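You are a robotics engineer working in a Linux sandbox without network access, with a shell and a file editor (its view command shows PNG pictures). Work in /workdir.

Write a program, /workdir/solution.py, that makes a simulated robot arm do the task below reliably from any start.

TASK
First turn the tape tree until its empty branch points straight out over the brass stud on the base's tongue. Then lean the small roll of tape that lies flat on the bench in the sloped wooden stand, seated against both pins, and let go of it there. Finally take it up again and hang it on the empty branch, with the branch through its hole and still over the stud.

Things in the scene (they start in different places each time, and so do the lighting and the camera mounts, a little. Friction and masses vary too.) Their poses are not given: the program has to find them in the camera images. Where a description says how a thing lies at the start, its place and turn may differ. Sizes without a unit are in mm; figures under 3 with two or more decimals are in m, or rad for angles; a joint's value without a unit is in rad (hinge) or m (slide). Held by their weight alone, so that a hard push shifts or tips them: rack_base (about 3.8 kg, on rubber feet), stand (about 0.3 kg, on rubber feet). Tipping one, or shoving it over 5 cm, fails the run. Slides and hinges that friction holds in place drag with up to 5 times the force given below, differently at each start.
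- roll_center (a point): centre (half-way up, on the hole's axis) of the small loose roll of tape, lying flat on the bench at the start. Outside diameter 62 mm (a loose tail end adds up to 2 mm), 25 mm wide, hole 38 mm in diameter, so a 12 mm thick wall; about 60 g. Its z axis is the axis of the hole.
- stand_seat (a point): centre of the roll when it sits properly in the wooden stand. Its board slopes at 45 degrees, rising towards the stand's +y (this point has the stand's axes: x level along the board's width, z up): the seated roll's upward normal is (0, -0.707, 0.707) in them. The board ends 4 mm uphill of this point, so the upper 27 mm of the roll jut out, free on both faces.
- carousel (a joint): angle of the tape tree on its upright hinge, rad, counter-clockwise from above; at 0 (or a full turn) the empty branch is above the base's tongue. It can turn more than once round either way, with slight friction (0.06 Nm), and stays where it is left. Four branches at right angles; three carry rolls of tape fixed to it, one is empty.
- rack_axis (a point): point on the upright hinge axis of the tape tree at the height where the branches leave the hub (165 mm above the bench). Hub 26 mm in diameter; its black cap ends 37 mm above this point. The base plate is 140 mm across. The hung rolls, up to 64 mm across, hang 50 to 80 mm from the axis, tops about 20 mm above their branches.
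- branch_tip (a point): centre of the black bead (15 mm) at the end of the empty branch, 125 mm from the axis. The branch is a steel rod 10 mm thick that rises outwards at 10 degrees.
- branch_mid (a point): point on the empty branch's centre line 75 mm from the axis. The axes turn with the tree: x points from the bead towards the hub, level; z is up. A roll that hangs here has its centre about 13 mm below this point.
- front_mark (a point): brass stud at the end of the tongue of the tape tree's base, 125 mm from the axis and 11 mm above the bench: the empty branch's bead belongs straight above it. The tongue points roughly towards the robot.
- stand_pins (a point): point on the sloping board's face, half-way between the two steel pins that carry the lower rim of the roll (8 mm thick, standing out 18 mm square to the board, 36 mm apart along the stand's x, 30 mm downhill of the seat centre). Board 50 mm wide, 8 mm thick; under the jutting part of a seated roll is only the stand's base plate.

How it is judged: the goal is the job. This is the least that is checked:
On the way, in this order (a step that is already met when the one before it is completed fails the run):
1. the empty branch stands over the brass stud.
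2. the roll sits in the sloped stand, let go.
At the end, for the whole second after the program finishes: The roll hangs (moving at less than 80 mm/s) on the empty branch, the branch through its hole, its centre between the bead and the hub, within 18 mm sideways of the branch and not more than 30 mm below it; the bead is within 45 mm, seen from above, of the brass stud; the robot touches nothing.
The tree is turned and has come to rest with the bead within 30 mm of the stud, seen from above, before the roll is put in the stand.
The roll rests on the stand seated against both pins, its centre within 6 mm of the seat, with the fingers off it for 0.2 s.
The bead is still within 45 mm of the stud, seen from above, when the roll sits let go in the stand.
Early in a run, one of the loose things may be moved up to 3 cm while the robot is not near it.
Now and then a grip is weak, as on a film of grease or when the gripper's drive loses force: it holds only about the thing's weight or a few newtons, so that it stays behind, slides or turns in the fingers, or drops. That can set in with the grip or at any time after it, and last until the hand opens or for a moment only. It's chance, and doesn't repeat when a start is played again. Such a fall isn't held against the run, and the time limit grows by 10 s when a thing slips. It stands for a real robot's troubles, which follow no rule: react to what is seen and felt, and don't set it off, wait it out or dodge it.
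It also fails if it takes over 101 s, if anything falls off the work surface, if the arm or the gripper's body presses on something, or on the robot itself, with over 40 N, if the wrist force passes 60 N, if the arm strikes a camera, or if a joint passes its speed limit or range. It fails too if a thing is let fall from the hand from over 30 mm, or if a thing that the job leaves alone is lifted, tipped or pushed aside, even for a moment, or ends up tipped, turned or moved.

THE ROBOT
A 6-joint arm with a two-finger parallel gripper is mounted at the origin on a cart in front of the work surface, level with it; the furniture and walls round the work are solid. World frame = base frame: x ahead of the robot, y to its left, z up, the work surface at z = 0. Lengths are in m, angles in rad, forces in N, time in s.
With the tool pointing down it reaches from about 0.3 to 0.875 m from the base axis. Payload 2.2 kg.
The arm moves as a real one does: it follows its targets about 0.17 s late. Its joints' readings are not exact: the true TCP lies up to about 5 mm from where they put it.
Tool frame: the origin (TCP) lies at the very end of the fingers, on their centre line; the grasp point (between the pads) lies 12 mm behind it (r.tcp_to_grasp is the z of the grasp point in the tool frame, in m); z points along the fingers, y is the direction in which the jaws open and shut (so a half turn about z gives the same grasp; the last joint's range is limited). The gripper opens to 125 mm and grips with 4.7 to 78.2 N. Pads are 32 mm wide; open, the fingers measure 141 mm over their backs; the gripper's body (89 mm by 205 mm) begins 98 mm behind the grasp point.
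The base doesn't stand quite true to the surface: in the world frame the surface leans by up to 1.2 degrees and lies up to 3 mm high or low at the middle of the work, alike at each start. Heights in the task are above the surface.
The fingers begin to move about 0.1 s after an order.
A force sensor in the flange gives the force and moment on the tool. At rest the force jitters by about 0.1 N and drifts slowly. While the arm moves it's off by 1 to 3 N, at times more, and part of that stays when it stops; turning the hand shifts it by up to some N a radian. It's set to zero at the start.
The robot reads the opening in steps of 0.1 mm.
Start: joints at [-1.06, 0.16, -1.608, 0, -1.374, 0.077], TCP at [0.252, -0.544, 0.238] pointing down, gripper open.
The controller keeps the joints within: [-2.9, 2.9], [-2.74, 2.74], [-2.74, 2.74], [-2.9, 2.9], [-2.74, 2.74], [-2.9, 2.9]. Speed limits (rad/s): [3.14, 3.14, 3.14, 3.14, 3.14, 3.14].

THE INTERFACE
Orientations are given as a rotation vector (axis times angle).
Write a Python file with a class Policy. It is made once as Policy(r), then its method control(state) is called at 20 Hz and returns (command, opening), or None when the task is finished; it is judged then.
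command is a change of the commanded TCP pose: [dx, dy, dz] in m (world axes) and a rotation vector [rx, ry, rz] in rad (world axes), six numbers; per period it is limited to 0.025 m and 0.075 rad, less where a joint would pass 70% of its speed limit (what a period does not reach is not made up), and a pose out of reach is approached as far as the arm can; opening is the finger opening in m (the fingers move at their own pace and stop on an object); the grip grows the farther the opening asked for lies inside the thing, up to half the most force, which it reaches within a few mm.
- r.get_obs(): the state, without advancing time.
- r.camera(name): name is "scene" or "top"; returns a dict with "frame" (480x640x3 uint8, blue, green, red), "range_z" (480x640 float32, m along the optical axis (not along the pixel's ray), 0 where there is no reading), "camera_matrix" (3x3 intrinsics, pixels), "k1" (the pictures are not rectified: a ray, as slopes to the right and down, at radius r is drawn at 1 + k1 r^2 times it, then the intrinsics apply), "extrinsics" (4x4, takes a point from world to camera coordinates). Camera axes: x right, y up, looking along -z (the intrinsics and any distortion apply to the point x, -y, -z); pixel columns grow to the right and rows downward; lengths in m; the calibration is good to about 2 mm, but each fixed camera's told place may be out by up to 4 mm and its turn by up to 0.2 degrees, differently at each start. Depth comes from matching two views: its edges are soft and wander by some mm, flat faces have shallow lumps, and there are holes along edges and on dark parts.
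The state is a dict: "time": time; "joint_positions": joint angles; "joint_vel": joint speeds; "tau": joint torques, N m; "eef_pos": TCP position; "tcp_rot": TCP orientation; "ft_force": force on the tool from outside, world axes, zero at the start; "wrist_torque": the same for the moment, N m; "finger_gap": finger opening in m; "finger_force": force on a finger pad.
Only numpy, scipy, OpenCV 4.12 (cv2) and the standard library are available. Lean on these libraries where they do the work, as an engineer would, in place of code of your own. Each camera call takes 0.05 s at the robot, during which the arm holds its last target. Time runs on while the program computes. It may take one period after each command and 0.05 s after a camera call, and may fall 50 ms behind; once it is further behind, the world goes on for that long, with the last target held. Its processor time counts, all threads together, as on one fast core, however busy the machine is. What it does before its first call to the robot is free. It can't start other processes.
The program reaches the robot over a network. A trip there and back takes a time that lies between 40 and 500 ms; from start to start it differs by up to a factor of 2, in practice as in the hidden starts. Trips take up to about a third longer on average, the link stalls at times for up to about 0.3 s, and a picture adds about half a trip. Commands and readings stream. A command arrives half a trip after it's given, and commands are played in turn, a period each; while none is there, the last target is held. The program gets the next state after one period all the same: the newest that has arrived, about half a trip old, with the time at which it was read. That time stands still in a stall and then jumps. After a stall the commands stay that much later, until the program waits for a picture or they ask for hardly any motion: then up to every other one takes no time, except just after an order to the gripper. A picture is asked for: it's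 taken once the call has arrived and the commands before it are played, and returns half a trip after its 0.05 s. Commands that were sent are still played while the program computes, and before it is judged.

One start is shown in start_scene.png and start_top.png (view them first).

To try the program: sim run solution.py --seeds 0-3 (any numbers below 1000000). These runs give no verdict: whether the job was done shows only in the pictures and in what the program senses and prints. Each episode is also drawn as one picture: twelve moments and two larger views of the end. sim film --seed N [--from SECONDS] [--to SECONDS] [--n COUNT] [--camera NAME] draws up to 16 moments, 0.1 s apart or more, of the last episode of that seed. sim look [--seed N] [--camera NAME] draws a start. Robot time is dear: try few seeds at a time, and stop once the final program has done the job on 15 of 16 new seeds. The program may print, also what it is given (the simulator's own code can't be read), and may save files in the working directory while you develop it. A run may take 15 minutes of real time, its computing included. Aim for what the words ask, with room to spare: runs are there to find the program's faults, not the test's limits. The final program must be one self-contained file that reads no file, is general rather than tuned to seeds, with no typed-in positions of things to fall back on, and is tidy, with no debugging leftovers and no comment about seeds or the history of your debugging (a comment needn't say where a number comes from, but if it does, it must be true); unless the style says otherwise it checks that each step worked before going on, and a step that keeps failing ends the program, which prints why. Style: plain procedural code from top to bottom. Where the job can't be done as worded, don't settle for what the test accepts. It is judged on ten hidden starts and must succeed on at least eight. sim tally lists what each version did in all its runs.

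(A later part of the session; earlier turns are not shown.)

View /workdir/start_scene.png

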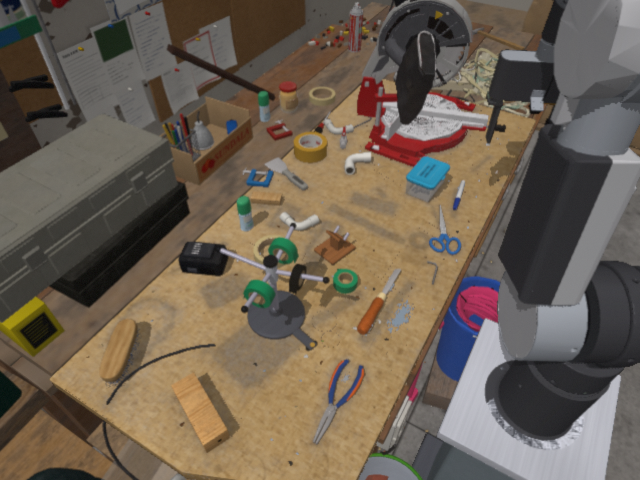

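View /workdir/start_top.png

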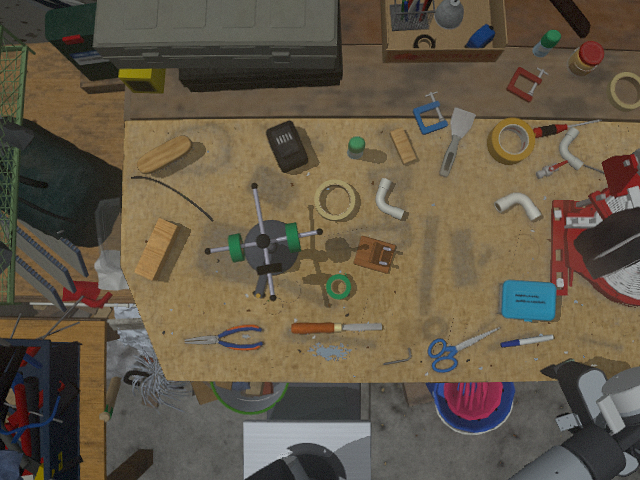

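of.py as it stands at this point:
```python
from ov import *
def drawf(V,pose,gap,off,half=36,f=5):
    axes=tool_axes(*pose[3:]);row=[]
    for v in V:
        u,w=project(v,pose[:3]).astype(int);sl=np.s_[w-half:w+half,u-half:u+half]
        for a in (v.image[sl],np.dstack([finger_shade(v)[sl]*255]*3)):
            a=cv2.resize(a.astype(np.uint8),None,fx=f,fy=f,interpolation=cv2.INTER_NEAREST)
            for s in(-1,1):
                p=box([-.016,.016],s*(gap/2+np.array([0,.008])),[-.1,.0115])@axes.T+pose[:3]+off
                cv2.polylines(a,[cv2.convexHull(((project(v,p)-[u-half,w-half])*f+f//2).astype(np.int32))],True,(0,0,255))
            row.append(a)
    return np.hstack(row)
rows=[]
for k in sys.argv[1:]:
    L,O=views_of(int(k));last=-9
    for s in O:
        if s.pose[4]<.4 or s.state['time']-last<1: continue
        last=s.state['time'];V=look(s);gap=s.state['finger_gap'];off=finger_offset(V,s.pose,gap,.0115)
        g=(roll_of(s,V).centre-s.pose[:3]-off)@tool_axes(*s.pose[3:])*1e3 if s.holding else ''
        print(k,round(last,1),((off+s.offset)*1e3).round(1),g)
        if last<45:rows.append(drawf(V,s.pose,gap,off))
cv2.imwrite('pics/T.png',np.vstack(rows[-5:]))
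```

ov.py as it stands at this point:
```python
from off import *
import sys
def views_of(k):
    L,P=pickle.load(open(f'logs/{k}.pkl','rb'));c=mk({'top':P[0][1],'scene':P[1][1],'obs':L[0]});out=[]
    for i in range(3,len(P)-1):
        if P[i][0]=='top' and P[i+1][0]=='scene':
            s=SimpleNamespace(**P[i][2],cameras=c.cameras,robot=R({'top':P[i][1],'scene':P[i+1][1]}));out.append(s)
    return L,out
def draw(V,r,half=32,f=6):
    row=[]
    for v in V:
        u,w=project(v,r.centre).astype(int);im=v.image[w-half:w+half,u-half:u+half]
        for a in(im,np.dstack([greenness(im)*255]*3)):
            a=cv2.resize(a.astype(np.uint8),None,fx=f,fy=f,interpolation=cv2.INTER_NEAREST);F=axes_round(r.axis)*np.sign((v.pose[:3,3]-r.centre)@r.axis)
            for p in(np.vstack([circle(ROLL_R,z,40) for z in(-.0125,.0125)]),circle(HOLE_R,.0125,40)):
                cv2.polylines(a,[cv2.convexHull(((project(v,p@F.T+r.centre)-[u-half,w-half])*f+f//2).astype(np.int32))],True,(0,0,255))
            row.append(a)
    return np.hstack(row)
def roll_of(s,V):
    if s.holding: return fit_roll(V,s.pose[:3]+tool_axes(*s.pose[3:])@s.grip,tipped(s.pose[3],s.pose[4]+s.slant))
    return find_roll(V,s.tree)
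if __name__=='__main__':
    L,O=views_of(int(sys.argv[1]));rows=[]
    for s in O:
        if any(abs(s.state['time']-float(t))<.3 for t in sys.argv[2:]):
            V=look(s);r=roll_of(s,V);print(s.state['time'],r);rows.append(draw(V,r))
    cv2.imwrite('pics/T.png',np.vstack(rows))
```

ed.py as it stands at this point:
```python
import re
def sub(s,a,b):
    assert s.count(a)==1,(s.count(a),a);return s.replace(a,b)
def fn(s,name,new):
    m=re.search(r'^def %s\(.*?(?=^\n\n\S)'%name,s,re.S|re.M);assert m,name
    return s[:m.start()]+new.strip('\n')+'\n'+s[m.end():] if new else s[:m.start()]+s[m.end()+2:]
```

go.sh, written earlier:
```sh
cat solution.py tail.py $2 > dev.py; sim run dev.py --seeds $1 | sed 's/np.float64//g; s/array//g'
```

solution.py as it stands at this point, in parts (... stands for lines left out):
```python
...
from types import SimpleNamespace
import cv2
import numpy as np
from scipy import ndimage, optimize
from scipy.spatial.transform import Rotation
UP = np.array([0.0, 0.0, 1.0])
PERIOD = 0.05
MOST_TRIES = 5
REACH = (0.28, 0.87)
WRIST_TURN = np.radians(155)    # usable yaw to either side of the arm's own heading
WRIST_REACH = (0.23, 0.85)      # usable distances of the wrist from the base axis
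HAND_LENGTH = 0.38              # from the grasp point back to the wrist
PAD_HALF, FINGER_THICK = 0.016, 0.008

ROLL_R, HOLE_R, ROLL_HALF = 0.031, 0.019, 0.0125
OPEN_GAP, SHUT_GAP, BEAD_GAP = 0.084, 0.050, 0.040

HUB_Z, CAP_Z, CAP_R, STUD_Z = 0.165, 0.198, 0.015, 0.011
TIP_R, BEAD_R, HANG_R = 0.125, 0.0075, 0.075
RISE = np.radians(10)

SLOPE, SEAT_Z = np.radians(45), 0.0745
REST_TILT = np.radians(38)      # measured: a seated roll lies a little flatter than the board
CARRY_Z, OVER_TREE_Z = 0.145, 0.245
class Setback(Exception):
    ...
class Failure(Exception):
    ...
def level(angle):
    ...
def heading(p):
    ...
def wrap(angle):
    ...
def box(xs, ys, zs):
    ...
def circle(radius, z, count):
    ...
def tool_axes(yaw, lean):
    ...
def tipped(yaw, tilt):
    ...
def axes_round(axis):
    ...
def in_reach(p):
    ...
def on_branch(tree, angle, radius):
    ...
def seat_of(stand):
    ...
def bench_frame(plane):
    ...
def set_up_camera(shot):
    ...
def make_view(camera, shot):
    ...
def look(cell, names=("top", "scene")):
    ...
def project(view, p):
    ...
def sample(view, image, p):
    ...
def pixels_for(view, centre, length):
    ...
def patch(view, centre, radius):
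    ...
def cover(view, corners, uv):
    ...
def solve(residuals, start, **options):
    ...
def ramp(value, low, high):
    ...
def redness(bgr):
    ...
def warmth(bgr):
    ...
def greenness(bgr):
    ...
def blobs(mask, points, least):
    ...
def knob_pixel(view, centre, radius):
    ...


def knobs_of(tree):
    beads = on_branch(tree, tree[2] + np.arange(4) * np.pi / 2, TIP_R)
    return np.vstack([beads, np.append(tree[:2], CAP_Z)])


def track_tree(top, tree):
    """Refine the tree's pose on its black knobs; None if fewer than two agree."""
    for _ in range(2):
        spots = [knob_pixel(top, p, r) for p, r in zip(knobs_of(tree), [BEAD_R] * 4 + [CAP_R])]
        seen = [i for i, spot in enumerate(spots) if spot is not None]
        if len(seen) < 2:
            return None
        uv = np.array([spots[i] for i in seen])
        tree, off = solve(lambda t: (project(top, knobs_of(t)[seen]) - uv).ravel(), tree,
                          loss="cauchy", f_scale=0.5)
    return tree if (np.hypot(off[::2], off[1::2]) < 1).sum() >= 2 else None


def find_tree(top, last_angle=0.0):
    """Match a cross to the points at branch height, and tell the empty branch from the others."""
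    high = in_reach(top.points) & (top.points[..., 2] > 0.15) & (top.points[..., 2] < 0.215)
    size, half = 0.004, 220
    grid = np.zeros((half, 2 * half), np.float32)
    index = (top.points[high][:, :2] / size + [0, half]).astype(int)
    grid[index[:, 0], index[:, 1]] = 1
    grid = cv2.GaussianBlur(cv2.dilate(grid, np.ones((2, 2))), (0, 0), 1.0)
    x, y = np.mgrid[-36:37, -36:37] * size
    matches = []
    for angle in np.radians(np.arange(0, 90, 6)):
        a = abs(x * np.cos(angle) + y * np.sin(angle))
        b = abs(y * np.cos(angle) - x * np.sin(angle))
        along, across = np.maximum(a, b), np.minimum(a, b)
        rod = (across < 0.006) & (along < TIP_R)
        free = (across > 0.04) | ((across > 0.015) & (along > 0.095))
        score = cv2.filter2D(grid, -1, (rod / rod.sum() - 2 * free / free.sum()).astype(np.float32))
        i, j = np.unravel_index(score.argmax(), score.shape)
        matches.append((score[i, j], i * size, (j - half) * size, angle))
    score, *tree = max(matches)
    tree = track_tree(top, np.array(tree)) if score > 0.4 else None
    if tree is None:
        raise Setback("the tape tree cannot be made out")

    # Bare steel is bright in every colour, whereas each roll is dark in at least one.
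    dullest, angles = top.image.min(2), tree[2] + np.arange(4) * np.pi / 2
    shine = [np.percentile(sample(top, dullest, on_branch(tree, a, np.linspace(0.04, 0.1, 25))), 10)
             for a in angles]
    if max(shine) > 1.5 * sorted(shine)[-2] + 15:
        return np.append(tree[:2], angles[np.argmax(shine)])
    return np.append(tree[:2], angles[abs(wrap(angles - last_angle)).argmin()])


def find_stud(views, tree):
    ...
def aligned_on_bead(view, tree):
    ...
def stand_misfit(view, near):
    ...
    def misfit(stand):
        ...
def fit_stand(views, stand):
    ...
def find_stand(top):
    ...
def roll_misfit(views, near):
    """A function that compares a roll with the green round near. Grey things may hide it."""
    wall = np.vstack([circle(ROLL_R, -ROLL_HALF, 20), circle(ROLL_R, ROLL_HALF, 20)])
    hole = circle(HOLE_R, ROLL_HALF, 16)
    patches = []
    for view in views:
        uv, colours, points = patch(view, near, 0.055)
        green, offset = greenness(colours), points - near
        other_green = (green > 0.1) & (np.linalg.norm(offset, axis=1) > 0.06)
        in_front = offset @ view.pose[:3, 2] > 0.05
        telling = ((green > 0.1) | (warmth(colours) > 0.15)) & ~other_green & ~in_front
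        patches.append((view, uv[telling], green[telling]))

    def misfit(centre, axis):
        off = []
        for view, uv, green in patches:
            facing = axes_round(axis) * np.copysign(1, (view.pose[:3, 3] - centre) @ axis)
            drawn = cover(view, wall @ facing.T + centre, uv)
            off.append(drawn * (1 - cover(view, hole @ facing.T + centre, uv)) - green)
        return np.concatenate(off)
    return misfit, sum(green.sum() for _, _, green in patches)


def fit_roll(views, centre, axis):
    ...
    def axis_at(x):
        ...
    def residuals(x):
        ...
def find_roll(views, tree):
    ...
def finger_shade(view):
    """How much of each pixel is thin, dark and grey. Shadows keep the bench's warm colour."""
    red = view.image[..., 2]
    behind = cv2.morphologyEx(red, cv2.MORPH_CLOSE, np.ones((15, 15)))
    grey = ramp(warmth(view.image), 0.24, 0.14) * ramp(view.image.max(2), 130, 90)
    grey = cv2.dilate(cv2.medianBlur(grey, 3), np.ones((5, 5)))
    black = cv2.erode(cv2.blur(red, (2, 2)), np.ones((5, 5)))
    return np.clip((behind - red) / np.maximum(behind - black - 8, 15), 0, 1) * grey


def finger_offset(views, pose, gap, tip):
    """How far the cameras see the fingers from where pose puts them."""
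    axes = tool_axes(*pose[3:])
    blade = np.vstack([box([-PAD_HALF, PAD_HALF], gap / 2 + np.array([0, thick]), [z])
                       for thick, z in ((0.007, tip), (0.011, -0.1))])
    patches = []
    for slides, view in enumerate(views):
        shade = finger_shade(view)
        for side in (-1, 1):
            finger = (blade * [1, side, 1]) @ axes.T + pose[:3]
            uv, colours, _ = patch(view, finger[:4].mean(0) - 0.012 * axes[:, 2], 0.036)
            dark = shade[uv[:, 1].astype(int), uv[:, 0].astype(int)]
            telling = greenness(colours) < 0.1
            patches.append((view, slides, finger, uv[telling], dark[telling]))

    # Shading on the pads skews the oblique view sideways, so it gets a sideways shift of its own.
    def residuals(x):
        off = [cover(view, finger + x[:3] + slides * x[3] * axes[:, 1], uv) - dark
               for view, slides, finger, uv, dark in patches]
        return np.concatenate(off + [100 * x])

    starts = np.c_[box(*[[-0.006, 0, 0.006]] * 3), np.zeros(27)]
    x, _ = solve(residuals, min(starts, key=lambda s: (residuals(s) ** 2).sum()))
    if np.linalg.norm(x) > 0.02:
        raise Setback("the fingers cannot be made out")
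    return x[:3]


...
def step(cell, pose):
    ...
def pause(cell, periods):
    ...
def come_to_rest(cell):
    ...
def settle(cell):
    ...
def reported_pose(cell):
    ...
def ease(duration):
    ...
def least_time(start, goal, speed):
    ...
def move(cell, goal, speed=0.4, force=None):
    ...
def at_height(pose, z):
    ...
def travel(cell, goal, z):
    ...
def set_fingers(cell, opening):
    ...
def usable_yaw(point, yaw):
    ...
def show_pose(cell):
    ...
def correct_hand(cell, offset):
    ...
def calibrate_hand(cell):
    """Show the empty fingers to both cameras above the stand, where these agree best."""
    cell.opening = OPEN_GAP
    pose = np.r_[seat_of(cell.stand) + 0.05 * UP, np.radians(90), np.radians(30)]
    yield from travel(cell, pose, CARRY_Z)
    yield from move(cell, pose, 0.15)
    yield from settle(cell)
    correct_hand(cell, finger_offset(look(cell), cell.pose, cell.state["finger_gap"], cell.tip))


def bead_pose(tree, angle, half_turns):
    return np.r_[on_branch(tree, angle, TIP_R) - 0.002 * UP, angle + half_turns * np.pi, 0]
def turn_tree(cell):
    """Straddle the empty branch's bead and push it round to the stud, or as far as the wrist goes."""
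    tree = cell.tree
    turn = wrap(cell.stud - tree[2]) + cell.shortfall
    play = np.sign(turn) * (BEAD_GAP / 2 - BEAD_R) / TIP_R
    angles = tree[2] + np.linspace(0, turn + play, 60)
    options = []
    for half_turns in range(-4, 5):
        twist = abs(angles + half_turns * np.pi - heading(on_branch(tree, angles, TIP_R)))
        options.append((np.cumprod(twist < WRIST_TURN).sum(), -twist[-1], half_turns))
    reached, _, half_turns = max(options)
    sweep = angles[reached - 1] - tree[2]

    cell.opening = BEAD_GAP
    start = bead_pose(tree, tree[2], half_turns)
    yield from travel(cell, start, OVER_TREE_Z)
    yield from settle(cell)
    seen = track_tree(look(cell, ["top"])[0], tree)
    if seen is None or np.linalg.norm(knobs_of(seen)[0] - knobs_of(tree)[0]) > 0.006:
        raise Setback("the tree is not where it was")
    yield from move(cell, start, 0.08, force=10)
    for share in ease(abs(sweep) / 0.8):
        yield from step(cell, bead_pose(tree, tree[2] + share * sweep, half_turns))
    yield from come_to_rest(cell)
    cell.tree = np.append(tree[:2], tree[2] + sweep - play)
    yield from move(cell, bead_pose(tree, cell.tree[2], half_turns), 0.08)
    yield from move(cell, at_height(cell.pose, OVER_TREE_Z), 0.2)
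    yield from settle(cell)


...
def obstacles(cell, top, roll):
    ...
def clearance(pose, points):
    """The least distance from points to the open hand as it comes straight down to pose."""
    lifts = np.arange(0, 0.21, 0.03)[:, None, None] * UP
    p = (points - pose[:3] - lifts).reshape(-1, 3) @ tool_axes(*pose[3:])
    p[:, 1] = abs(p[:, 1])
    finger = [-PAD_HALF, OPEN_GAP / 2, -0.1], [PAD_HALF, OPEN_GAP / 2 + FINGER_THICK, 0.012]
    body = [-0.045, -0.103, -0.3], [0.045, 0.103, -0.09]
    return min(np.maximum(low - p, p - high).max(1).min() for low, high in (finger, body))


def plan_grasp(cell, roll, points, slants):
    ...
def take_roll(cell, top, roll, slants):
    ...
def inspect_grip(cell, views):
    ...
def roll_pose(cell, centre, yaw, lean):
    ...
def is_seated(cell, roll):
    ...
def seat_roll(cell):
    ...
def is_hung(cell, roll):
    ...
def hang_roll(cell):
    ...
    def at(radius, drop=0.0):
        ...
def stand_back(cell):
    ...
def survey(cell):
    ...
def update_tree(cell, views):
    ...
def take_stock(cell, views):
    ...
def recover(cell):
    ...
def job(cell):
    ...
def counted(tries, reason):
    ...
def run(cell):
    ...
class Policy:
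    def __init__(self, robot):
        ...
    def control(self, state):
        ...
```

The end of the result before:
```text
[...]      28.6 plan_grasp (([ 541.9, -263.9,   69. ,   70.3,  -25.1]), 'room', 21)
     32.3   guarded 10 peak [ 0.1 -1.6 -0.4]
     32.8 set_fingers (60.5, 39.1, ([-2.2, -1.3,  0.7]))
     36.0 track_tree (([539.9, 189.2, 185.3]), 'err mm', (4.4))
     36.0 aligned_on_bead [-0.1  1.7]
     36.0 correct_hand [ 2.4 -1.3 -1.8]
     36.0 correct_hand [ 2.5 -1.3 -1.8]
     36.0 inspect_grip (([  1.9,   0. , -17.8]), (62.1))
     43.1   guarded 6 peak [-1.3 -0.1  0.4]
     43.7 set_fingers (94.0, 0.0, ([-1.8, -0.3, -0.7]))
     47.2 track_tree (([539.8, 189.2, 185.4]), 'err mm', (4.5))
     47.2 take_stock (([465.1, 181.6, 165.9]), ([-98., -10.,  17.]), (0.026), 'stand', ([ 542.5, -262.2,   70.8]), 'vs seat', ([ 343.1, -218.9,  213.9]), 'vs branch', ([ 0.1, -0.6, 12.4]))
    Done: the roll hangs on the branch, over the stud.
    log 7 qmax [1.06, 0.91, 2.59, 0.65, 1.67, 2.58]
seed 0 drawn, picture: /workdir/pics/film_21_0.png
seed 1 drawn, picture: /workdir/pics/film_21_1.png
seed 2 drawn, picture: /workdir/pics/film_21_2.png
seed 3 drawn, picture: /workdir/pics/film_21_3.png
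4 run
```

```bash
cd /workdir; OMP_NUM_THREADS=1 python3 of.py 7
```

View /workdir/pics/T.png

View /workdir/pics/film_21_3.png

```text
7 4.9 [3.9 3.6 4.3] 
7 24.0 [4.5 5.3 6.9] [-4.0466  1.274   4.1346]
7 28.6 [4.2 3.9 6. ] 
7 36.0 [ 2.5 -1.7 -0.4] [  2.347   -0.2986 -17.9569]
7 47.2 [ 1.8 -1.1  0.3]
```

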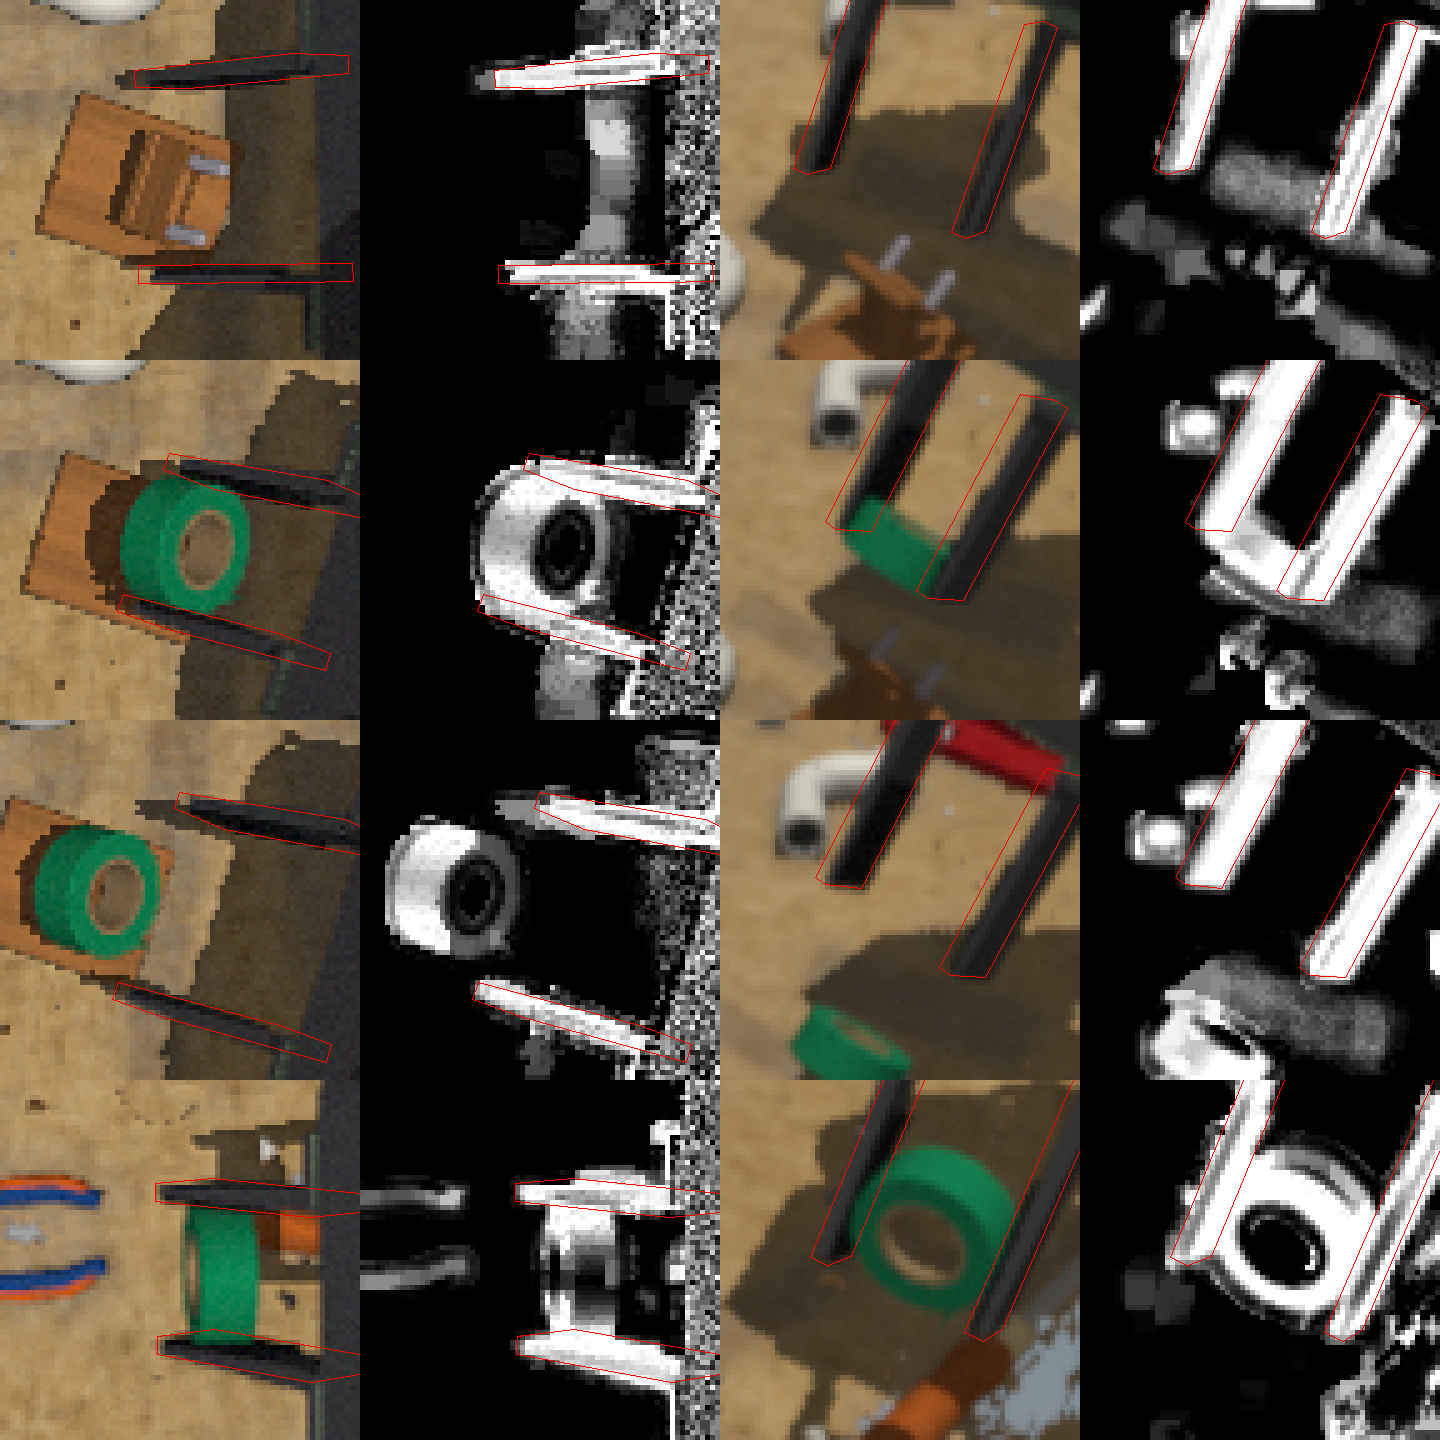

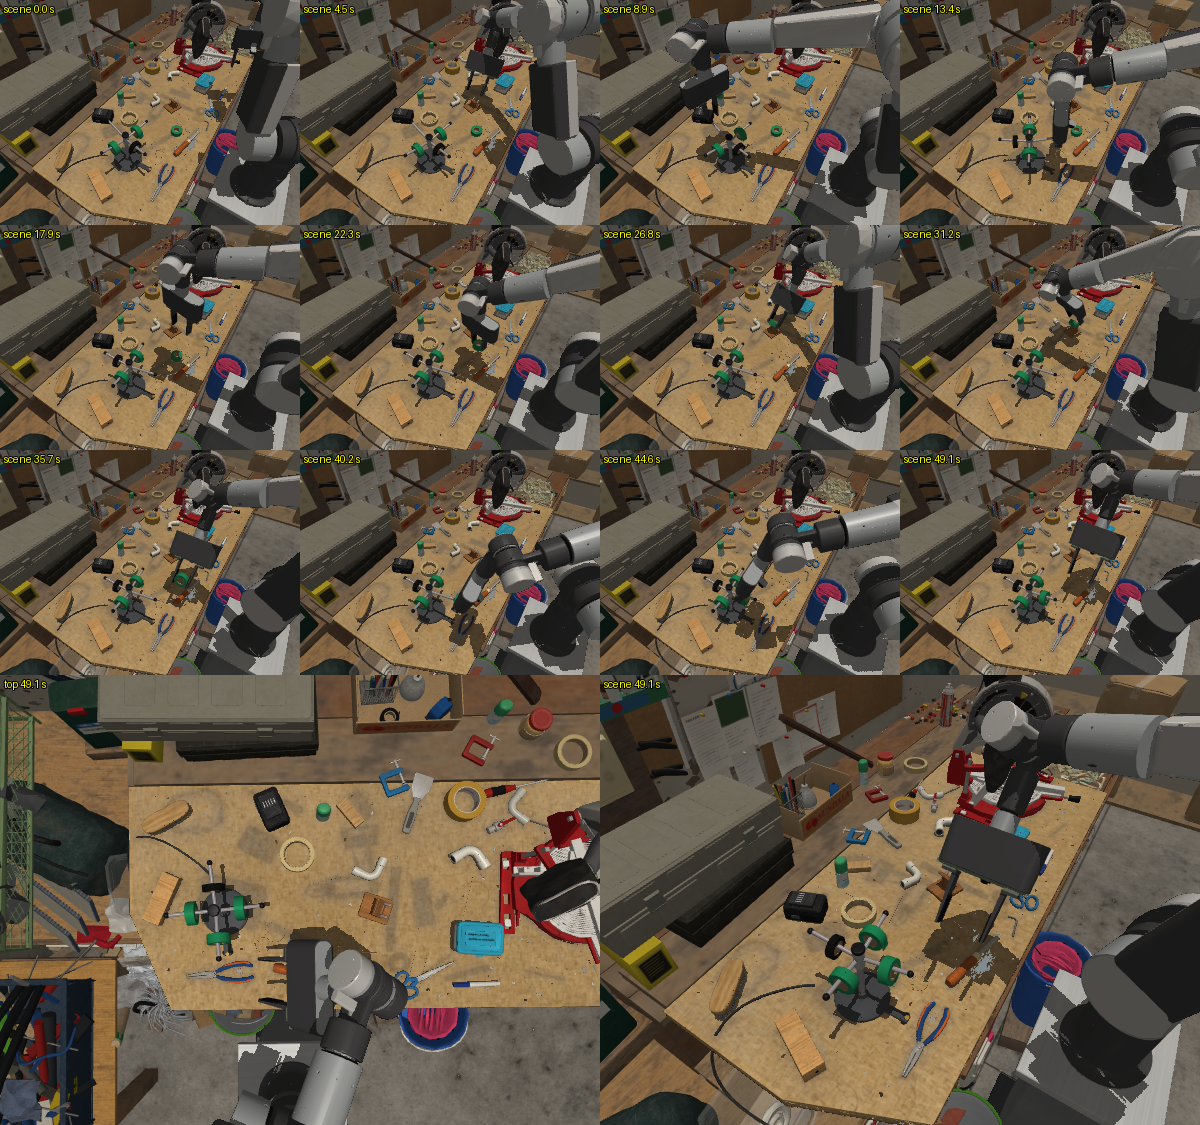

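```bash
cd /workdir; cat > of2.py <<'E'
from ov import *
def mkshade(dil,lo,hi,med):
    def f(view):
        red=view.image[...,2];behind=cv2.morphologyEx(red,cv2.MORPH_CLOSE,np.ones((15,15)))
        grey=ramp(warmth(view.image),hi,lo)*ramp(view.image.max(2),130,90)
        if med:grey=cv2.medianBlur(grey,3)
        d=dil[0] if view.k[0,0]>500 else dil[1]
        grey=cv2.dilate(grey,cv2.getStructuringElement(cv2.MORPH_ELLIPSE,(d,d)))
        black=cv2.erode(cv2.blur(red,(2,2)),np.ones((5,5)))
        return np.clip((behind-red)/np.maximum(behind-black-8,15),0,1)*grey
    return f
def sq(view):
    red=view.image[...,2];behind=cv2.morphologyEx(red,cv2.MORPH_CLOSE,np.ones((15,15)))
    return f0(view)**2
f0=S.finger_shade
VAR=[f0,mkshade((3,3),.14,.24,1),mkshade((1,5),.14,.24,0),mkshade((3,5),.1,.2,1),sq,lambda v:mkshade((3,5),.1,.2,1)(v)**2]
T=[]
for k in [1,2,3,5,6,7]:
    L,O=views_of(k);last=-9
    for s in O:
        if s.pose[4]<.4 or s.state['time']-last<1 or s.state['time']>50: continue
        last=s.state['time'];V=look(s);gap=s.state['finger_gap'];A=tool_axes(*s.pose[3:]);ref=[]
        for v in V:
            q=(v.points-s.pose[:3])@A;m=(abs(q[...,1])<.06)&(q[...,2]<-.112)&(q[...,2]>-.15)&(abs(q[...,0]-.03)<.03);ref.append(np.median(q[m][:,0]) if m.sum()>30 else np.nan)
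        o=[]
        for f in VAR:
            S.finger_shade=f;o.append(finger_offset(V,s.pose,gap,.0115)@A)
        o=np.array(o);T.append(np.r_[ref[1]-o[:,0],ref[0]-o[:,0],o[:,2]-o[0,2]])
        print(k,round(last),(np.array(ref)*1e3).round(1),((ref[1]-o[:,0])*1e3).round(1),((o[:,2]+(s.offset@A)[2])*1e3).round(1))
T=np.array(T)*1e3;print(np.nanmean(T,0).reshape(3,-1).round(1));print(np.nanstd(T,0).reshape(3,-1).round(1))
E
OMP_NUM_THREADS=1 python3 of2.py
```

```text
1 5 [26.1 26.3] [24.  24.1 25.1 24.5 25.2 25.2] [ 1.3 -0.4  0.9  0.   0.2 -0.6]
1 27 [23.2 24. ] [25.  25.4 26.9 25.6 26.4 26.9] [-0.7 -0.8 -0.1 -0.7 -1.8 -1.8]
1 32 [24.3 25.5] [26.7 25.7 28.  26.6 27.1 27. ] [3.2 1.1 2.6 1.6 0.8 0.4]
1 39 [27.2 26.5] [26.4 26.1 29.1 26.7 27.4 27. ] [ 1.8 -0.4  2.   0.5 -0.5 -1.3]
1 48 [27.6 27.3] [25.1 25.1 26.5 25.5 25.6 26.4] [-0.  -0.7  0.  -0.5 -1.8 -1.7]
2 6 [27.5 27.8] [21.2 19.7 24.2 21.9 22.2 23.8] [4.7 1.9 4.4 4.1 3.6 3.5]
2 28 [19.1 17.7] [18.2 18.8 22.5 20.8 20.6 21.7] [4.1 2.3 4.5 4.2 2.5 2.4]
2 33 [19.5 19.1] [21.4 19.2 23.6 21.3 22.3 23. ] [5.3 2.4 5.2 3.9 4.  2.9]
2 41 [20.  19.8] [20.4 24.  26.5 25.  24.1 26.2] [3.  2.7 3.9 3.5 2.6 2.8]
2 49 [25.4 24.4] [20.1 21.6 25.2 23.  23.  23.5] [4.3 2.6 4.9 3.7 3.2 2.8]
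3 5 [23.4 21.9] [21.5 20.3 21.8 21.4 22.6 22.7] [5.8 3.9 5.1 5.  4.  3.8]
3 19 [23.3 21.8] [23.6 23.7 25.6 23.9 25.4 25.4] [6.  5.9 6.2 6.  5.1 5. ]
3 25 [23.7 23.6] [20.7 20.8 23.6 21.9 22.2 22.6] [4.1 3.1 4.3 3.9 3.3 3.1]
3 30 [25.8 23.7] [23.8 23.7 26.1 24.3 24.8 25.3] [6.5 5.5 7.  6.2 4.8 4.9]
3 38 [22.4 22.6] [19.7 20.2 22.5 21.3 22.  22.1] [4.6 3.3 4.7 4.3 3.6 3.4]
3 43 [25.1 23.5] [23.8 24.6 26.  25.3 24.9 25.9] [6.6 5.8 6.9 6.4 4.9 5.1]
5 5 [26.8 27.7] [21.5 19.9 24.6 21.9 23.  23.6] [4.7 1.9 4.6 4.  3.6 3.4]
5 25 [21.5 19.7] [18.2 18.4 22.7 20.2 20.2 20.6] [4.7 2.5 5.1 4.5 3.1 2.9]
5 30 [19.8 19.3] [20.9 19.3 23.6 21.1 22.  21.7] [5.2 2.7 5.3 4.  4.1 3.2]
5 38 [19.9 21.5] [21.2 25.  27.2 25.9 26.1 27.4] [3.2 2.9 4.2 3.7 2.9 3. ]
5 49 [20.6 21.3] [20.7 21.4 25.4 22.4 22.9 24.2] [3.1 1.7 3.2 2.8 2.3 2.2]
6 5 [26.3 26.8] [24.3 24.6 25.9 24.7 25.5 25. ] [ 1.1 -0.3  0.9 -0.3 -0.1 -1.5]
6 27 [24.5 24.2] [24.9 25.1 26.7 25.4 26.  26.6] [-0.5 -0.6 -0.1 -0.5 -1.8 -1.8]
6 31 [24.2 25.2] [26.6 26.1 27.8 26.6 27.2 27.1] [3.2 1.6 2.9 1.9 1.2 0.7]
6 39 [26.4 25.4] [25.7 25.  28.3 25.8 26.7 26.1] [ 1.6 -0.9  2.1  0.1 -0.1 -1.8]
7 5 [22.6 22.2] [16.9 19.3 22.2 22.1 20.1 22.4] [-1.9 -2.3 -1.5 -1.3 -2.8 -2.5]
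7 24 [19.2 18.2] [15.4 22.2 25.4 22.5 22.6 24. ] [-2.8 -1.2 -0.3 -1.1 -2.6 -2.2]
7 29 [14.4 15.3] [17.  21.  24.1 22.9 21.2 23.8] [-2.7 -2.7 -1.3 -1.7 -2.7 -2.3]
7 36 [16.1 14.4] [24.1 24.6 27.3 25.4 25.8 26.1] [-0.8 -1.9 -0.3 -1.  -2.7 -2.7]
7 47 [27.2 25.7] [24.2 23.  26.2 24.5 24.8 24.9] [-1.  -3.3 -1.3 -1.8 -3.1 -3.2]
[[22.1 22.6 25.4 23.7 24.  24.6]
 [22.5 23.  25.7 24.  24.3 25. ]
 [ 0.  -1.3  0.3 -0.4 -1.3 -1.5]]
[[3.  2.5 1.9 2.  2.2 1.9]
 [3.1 2.5 2.  2.  2.2 1.9]
 [0.  1.  0.6 0.8 0.6 0.9]]
```

```bash
cd /workdir; cat > e5.py <<'E'
from ed import *
s=open('solution.py').read()
s=sub(s,'''ramp(warmth(view.image), 0.24, 0.14)''','''ramp(warmth(view.image), 0.22, 0.12)''')
s=sub(s,"cv2.medianBlur(grey, 3), np.ones((5, 5)))","cv2.medianBlur(grey, 3), cv2.getStructuringElement(cv2.MORPH_ELLIPSE, (5, 5)))")
s=sub(s,'''    patches = []
    for slides, view in enumerate(views):
''','''    patches, face = [], []
    for slides, view in enumerate(views):
        p = (patch(view, pose[:3] + axes @ [BODY_FACE, 0, -0.13], 0.06)[2] - pose[:3]) @ axes
        face += list(p[(abs(p - [BODY_FACE, 0, -0.131]) < [0.025, 0.06, 0.019]).all(1), 0])
''')
s=sub(s,'''    # Shading on the pads skews''','''    if len(face) < 100:
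        raise Setback("the hand cannot be made out")
    forward = np.median(face) - BODY_FACE

    # The depth of the gripper's flat face fixes the one direction that the outlines show poorly.
    # Shading on the pads skews''')
s=sub(s,"        off = [cover(view, finger + x[:3] + slides * x[3] * axes[:, 1], uv) - dark","        off = [cover(view, finger + axes @ [forward, x[0] + slides * x[2], x[1]], uv) - dark")
s=sub(s,"starts = np.c_[box(*[[-0.006, 0, 0.006]] * 3), np.zeros(27)]","starts = box([-0.008, -0.004, 0, 0.004, 0.008], [-0.005, 0, 0.005], [0])")
s=sub(s,"    return x[:3]\n","    return axes @ [forward, x[0], x[1]]\n")
s=sub(s,"PAD_HALF, FINGER_THICK = 0.016, 0.008\n","PAD_HALF, FINGER_THICK = 0.016, 0.008\nBODY_FACE = 0.026               # from the tool's centre line to the flat front of the gripper\n")
s=sub(s,"body = [-0.045, -0.103, -0.3], [0.045, 0.103, -0.09]","body = [-0.063, -0.103, -0.3], [0.04, 0.103, -0.09]")
s=sub(s,'''    seen = track_tree(look(cell, ["top"])[0], tree)
    if seen is None or np.linalg.norm(knobs_of(seen)[0] - knobs_of(tree)[0]) > 0.006:
        raise Setback("the tree is not where it was")
''','''    if not any(still_there(look(cell, [name])[0], tree) for name in ("top", "scene")):
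        raise Setback("the tree is not where it was")
''')
s=sub(s,'''def find_tree(''','''def still_there(view, tree):
    """Whether at least two of the tree's knobs show within a few millimetres of their places."""
    misses = [np.linalg.norm(spot - project(view, p)) / pixels_for(view, p, 1)
              for p, spot in zip(knobs_of(tree), knob_pixels(view, tree)) if spot is not None]
    return sum(miss < 0.005 for miss in misses) >= 2


def find_tree(''')
s=sub(s,'''def track_tree(''','''def knob_pixels(view, tree):
    return [knob_pixel(view, p, r) for p, r in zip(knobs_of(tree), [BEAD_R] * 4 + [CAP_R])]


def track_tree(''')
s=sub(s,"spots = [knob_pixel(top, p, r) for p, r in zip(knobs_of(tree), [BEAD_R] * 4 + [CAP_R])]","spots = knob_pixels(top, tree)")
s=sub(s,'''    yield from settle(cell)
    yield from move(cell, at(HANG_R + 0.015)''','''    yield from settle(cell)
    top, scene = look(cell)
    c = on_branch(tree, tree[2], TIP_R + 0.03)
    rr = fit_roll([top, aligned_on_bead(scene, tree)], c, tipped(yaw, lean + cell.slant))
    print("PREHANG", (rr.centre - c) @ tool_axes(yaw, 0) * 1e3, rr.error, np.degrees([lean, wanted]))
    yield from move(cell, at(HANG_R + 0.015)''')
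open('solution.py','w').write(s)
E
python3 e5.py; OMP_NUM_THREADS=1 python3 of.py 1 5 7;  bash go.sh 2-5 | grep -v track_tree
```

```text
1 5.3 [ 5.3  1.1 -1.4] 
1 26.7 [ 5.7  1.7 -1.4] [ 0.6197 -0.4986  4.6846]
1 31.8 [ 5.2  2.1 -3.6] 
1 39.2 [6.1 1.2 0.1] [ 0.1126  0.143  -6.8129]
1 48.3 [ 5.7  1.6 -1.6] [ 0.4173 -0.633  -6.1223]
1 54.3 [ 5.4  2.6 -3.4] 
1 62.1 [ 5.7  0.9 -0.3] [ 0.8252  0.2453 -6.7092]
1 75.9 [5.6 0.7 0.2] 
5 5.2 [ 0.5  4.4 -4.9] 
5 25.2 [ 1.2  5.1 -6.9] [2.1616 0.2099 5.3958]
5 30.0 [ 0.8  4.5 -5.3] 
5 37.7 [ 0.4  4.3 -2.3] [ 0.4288 -0.0624 -9.4383]
5 48.7 [-0.1  4.3 -2.2] 
7 4.9 [ 4.3 -2.6 -2.6] 
7 24.0 [ 3.6 -1.4 -2.2] [ 6.2023 -0.1259 -0.4641]
7 28.6 [ 3.3 -2.6 -1.8] 
7 36.0 [ 2.3 -2.6 -1.5] [  3.7785  -0.0474 -18.3093]
7 47.2 [ 1.6 -2.2 -0.8] 
seed 2: ran (52.63 s, 0.33 s of it while the program computed)
  peaks (forces smoothed over 0.04 s; joint_speed as a share of its limit): {'wrist_N': 4.04, 'joint_speed': 0.7}
  printed:
      4.6   miss 4.3
      4.9 correct_hand [ 6.1  1.  -7.5]
     14.7   guarded 10 peak [5.  0.2 1.7]
     16.2 take_stock (([514.8,  27.7,  12.5]), ([  0.,   0., 100.]), (0.047), 'stand', ([ 505.6, -286.3,   75.8]), 'vs seat', ([173. , -67.9, 260.7]), 'vs branch', ([ -47.4, -218.4,  165.7]))
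     16.2 plan_grasp (([514.8,  27.7,  19.5,  75. ,   0. ]), 'room', 46)
     21.3   guarded 10 peak [-0.   1.4  0.4]
     21.9 set_fingers (61.2, 39.1, ([-2.3,  1.9,  1.4]))
     24.9 correct_hand [ 6.4  0.1 -6.8]
     24.9 correct_hand [ 6.3  0.1 -6.8]
     24.9 inspect_grip (([-0.5, -0. ,  7.9]), (-0.2))
     27.6   guarded 10 peak [0.2 0.2 1.8]
     28.2 set_fingers (84.0, 0.0, ([-1.9,  0.8,  0.6]))
     29.5 take_stock (([ 506. , -285.9,   73.9]), ([-14., -59.,  80.]), (0.036), 'stand', ([ 505.6, -286.3,   76.1]), 'vs seat', ([-0.1,  0.3,  0.8]), 'vs branch', ([-121. , -524.1,  104.4]))
     29.5 plan_grasp (([ 505.4, -288.3,   68.4,   76.2,  -24.8]), 'room', 24)
     33.5   guarded 10 peak [ 0.9 -0.6 -0.5]
     34.0 set_fingers (61.2, 39.1, ([-1.7,  1.9, -0. ]))
     37.3 aligned_on_bead [1.1 1.3]
     37.3 correct_hand [ 6.   1.7 -6.4]
     37.3 correct_hand [ 5.6  1.7 -6.4]
     37.3 inspect_grip (([ 1.4, -0. , -8.1]), (61.1))
     42.0   miss 2.4
     42.5 aligned_on_bead [0. 0.]
    PREHANG [-6.8 -2.3 -2. ] 0.07696084340298823 [18.9 18.9]
     46.5   guarded 6 peak [-0.5 -1.1  4.1]
     47.1 set_fingers (93.9, 0.0, ([-0.3,  1.2,  0.2]))
     50.8 take_stock (([520.7, 253.5, 166.7]), ([ 95., -28., -17.]), (0.035), 'stand', ([ 505.5, -286.3,   75.8]), 'vs seat', ([ 437.8, -118.2,  307.4]), 'vs branch', ([ 4.5, -1.3, 11.5]))
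    Done: the roll hangs on the branch, over the stud.
    log 8 qmax [1.06, 0.73, 2.52, 0.71, 1.7, 2.38]
seed 3: ran (69.15 s, 1.12 s of it while the program computed)
  peaks (forces smoothed over 0.04 s; joint_speed as a share of its limit): {'wrist_N': 3.4, 'joint_speed': 0.68}
  printed:
      4.6   miss 4.3
      4.9 correct_hand [ 4.3 -2.6 -3. ]
    Setback at 9.1 s: the tree is not where it was.
     10.2 set_fingers (84.0, 0.0, ([-1.4, -0.1, -0.5]))
     23.3   guarded 10 peak [ 2.6  1.1 -1.3]
     24.8 take_stock (([432.5, -93.2,  12.5]), ([  0.,   0., 100.]), (0.053), 'stand', ([ 542.5, -262.1,   70.8]), 'vs seat', ([  43.4, -159.4,  131.1]), 'vs branch', ([  45.8, -275.9,  165.7]))
     24.8 plan_grasp (([432.9, -91.6,  22.1,  75. , -10. ]), 'room', 24)
     29.6   guarded 10 peak [ 0.7 -1.   0.3]
     30.1 set_fingers (61.0, 39.1, ([-2. , -1.2,  1.5]))
    Setback at 30.7 s: the roll slipped out of the fingers.
     31.3 set_fingers (84.0, 0.0, ([-1.9, -1.4, -0.5]))
     35.0 take_stock (([426. , -92.5,  12.5]), ([  0.,   0., 100.]), (0.049), 'stand', ([ 542.5, -262.2,   70.8]), 'vs seat', ([  42.4, -165.8,  130.1]), 'vs branch', ([  51. , -276.4,  165.7]))
     35.0 plan_grasp (([427.7, -92.1,  22.1,  15. , -10. ]), 'room', 24)
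     39.6   guarded 10 peak [-1.3  0.6  0.3]
     40.1 set_fingers (60.7, 39.1, ([-1.9, -0.6,  0.7]))
     43.2 correct_hand [ 3.5 -1.9 -2. ]
     43.2 correct_hand [ 3.5 -1.9 -2. ]
     43.2 inspect_grip (([ 3.4, -0. ,  8.3]), (8.8))
     46.0   guarded 10 peak [-0.9 -0.8  0.2]
     46.6 set_fingers (84.0, 0.0, ([-2.1, -1.3, -0.9]))
     47.8 take_stock (([ 542.9, -261.6,   74.7]), ([-22., -56.,  80.]), (0.044), 'stand', ([ 542.3, -262.4,   70.9]), 'vs seat', ([0.8, 0.3, 0.5]), 'vs branch', ([ -58.4, -450.5,  103.6]))
     47.8 plan_grasp (([ 542. , -264. ,   69.2,   68.9,  -25.3]), 'room', 26)
     51.5   guarded 10 peak [-0.3 -0.2  1.2]
     52.0 set_fingers (61.1, 39.0, ([-2. , -1. ,  0.2]))
     55.1 aligned_on_bead [-0.   1.3]
     55.1 correct_hand [ 2.4 -2.  -2.3]
     55.1 correct_hand [ 2.6 -2.  -2.3]
     55.1 inspect_grip (([ 0.5,  0. , -6.7]), (62.0))
     58.7 aligned_on_bead [0.5 1.4]
    PREHANG [-3.8 -3.6 -0.9] 0.05830155047716704 [18. 18.]
     62.7   guarded 6 peak [ 0.5 -0.1  1.2]
     63.3 set_fingers (94.0, 0.0, ([-1.8, -0.2, -0.1]))
     66.8 take_stock (([484.3, 186.7, 162.6]), ([-98.,  -3.,  17.]), (0.048), 'stand', ([ 542.4, -262.2,   70.9]), 'vs seat', ([ 348.9, -201.9,  224.2]), 'vs branch', ([-19.5,   0.1,  15.6]))
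    Done: the roll hangs on the branch, over the stud.
    log 11 qmax [1.07, 0.93, 2.59, 0.65, 1.68, 2.58]
seed 4: ran (52.7 s, 0.44 s of it while the program computed)
  peaks (forces smoothed over 0.04 s; joint_speed as a share of its limit): {'wrist_N': 5.49, 'joint_speed': 0.7}
  printed:
      4.8   miss 4.3
      5.3 correct_hand [-2.   2.3 -0.8]
     15.5   guarded 10 peak [ 1.3 -8.4  2. ]
     17.0 take_stock (([547. ,  16.3,  12.5]), ([  0.,   0., 100.]), (0.059), 'stand', ([ 465.9, -210.3,   83. ]), 'vs seat', ([122.3,  52.8, 209.9]), 'vs branch', ([ -57.7, -194.4,  165.7]))
     17.0 plan_grasp (([547. ,  16.3,  19.5,  75. ,   0. ]), 'room', 22)
     22.3   guarded 10 peak [0.5 1.3 0.3]
     22.8 set_fingers (61.1, 39.1, ([5.8, 2.2, 0.9]))
     25.7 correct_hand [-1.8  3.4 -0.1]
     25.7 correct_hand [-1.5  3.4 -0.1]
     25.7 inspect_grip (([-0.7,  0. ,  6.9]), (0.0))
     28.5   guarded 10 peak [-0.5 -0.1 -1.4]
     29.1 set_fingers (84.0, 0.0, ([5.6, 0.7, 0.4]))
     30.3 take_stock (([ 466.3, -209.5,   74.1]), ([ -8., -62.,  78.]), (0.054), 'stand', ([ 465.8, -210.6,   83.3]), 'vs seat', ([0.6, 0.3, 1.1]), 'vs branch', ([ -39. , -433.7,  104.1]))
     30.3 plan_grasp (([ 466. , -211.9,   68.6,   83. ,  -23.7]), 'room', 22)
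     34.2   guarded 10 peak [ 0.4 -1.  -0.7]
     34.7 set_fingers (61.2, 39.1, ([6.2, 3. , 0.6]))
     37.9 aligned_on_bead [ 1.5 -0.7]
     37.9 correct_hand [-1.3  1.3  0.9]
     37.9 correct_hand [-1.7  1.3  0.9]
     37.9 inspect_grip (([ 1.1, -0. , -5.9]), (60.2))
     41.9 aligned_on_bead [0. 0.]
    PREHANG [-5.4 -0.6  2.5] 0.1027601255136866 [19.8 19.8]
     46.3   guarded 6 peak [-1.5 -1.7  4.3]
     47.0 set_fingers (94.0, 0.0, ([ 2.1, -1.1, -0.1]))
     50.7 take_stock (([540.1, 218.1, 160.4]), ([ 94., -28., -18.]), (0.058), 'stand', ([ 465.8, -210.3,   83. ]), 'vs seat', ([367.8,  21.8, 246.3]), 'vs branch', ([ 1.8, -1.7, 17.8]))
    Done: the roll hangs on the branch, over the stud.
    log 10 qmax [1.06, 0.67, 2.48, 0.7, 1.64, 2.39]
seed 5: ran (56.23 s, 0.57 s of it while the program computed)
  peaks (forces smoothed over 0.04 s; joint_speed as a share of its limit): {'wrist_N': 5.31, 'joint_speed': 0.7}
  printed:
      4.8   miss 4.3
      5.2 correct_hand [ 2.   0.7 -5. ]
     14.7   guarded 10 peak [ 3.1  1.  -3.4]
     16.3 take_stock (([442.1,  -0.8,  12.5]), ([  0.,   0., 100.]), (0.054), 'stand', ([ 448.2, -206.5,   75.6]), 'vs seat', ([ 95.9, -57.1, 183.6]), 'vs branch', ([  85.4, -201.4,  165.7]))
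     16.3 plan_grasp (([442.5,   0.8,  22.1,  75. , -10. ]), 'room', 47)
     21.2   guarded 10 peak [-0.6 -1.2 -1.2]
     21.6 set_fingers (60.7, 39.1, ([ 0.3, -3.9,  1.7]))
     24.5 correct_hand [ 2.2  1.1 -4.1]
     24.5 correct_hand [ 2.   1.2 -4.1]
     24.5 inspect_grip (([-0.1, -0. ,  8.4]), (10.4))
     27.2   guarded 10 peak [-2.  -0.6  0.6]
     27.8 set_fingers (84.0, 0.0, ([-0.8, -7.1, -1.6]))
     29.1 take_stock (([ 448.9, -205.5,   74.7]), ([-16., -59.,  79.]), (0.045), 'stand', ([ 448.1, -206.6,   75.8]), 'vs seat', ([1. , 0.5, 0.7]), 'vs branch', ([  48.7, -402.5,  103.5]))
     29.1 plan_grasp (([ 448.4, -207.2,   69. ,   74.9,  -16.4]), 'room', 10)
     32.7   guarded 10 peak [ 0.5  0.9 -0.1]
     33.2 set_fingers (60.9, 39.1, ([ 1.1, -3.3,  1.1]))
     36.2 aligned_on_bead [1.6 0.6]
     36.2 correct_hand [ 2.   1.5 -3.3]
     36.2 correct_hand [ 2.8  1.5 -3.3]
     36.2 inspect_grip (([-0.9,  0. , -5.6]), (52.4))
     40.6   miss 5.1
     41.2 aligned_on_bead [0. 0.]
    PREHANG [-4.  -4.7  6.2] 0.06267916889623186 [27.6 27.6]
     45.2   guarded 6 peak [-1.1 -0.3  4.4]
     45.8 set_fingers (94.0, 0.0, ([-3. , -2. , -1.3]))
     49.9   miss 2.9
    Setback at 50.4 s: the stand cannot be made out.
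     51.3 set_fingers (84.0, 0.0, ([ 0.6, -7.4, -3. ]))
     54.3 take_stock (([556.5, 185.5, 164.3]), ([-98.,  13.,  18.]), (0.05), 'stand', ([ 448.2, -206.5,   75.6]), 'vs seat', ([351. ,   7.6, 224. ]), 'vs branch', ([-0.1,  0.2, 13.9]))
    Done: the roll hangs on the branch, over the stud.
    log 9 qmax [1.07, 0.7, 2.53, 0.71, 1.63, 2.5]
seed 2 drawn, picture: /workdir/pics/film_25_2.png
seed 3 drawn, picture: /workdir/pics/film_25_3.png
seed 4 drawn, picture: /workdir/pics/film_25_4.png
seed 5 drawn, picture: /workdir/pics/film_25_5.png
4 run
```

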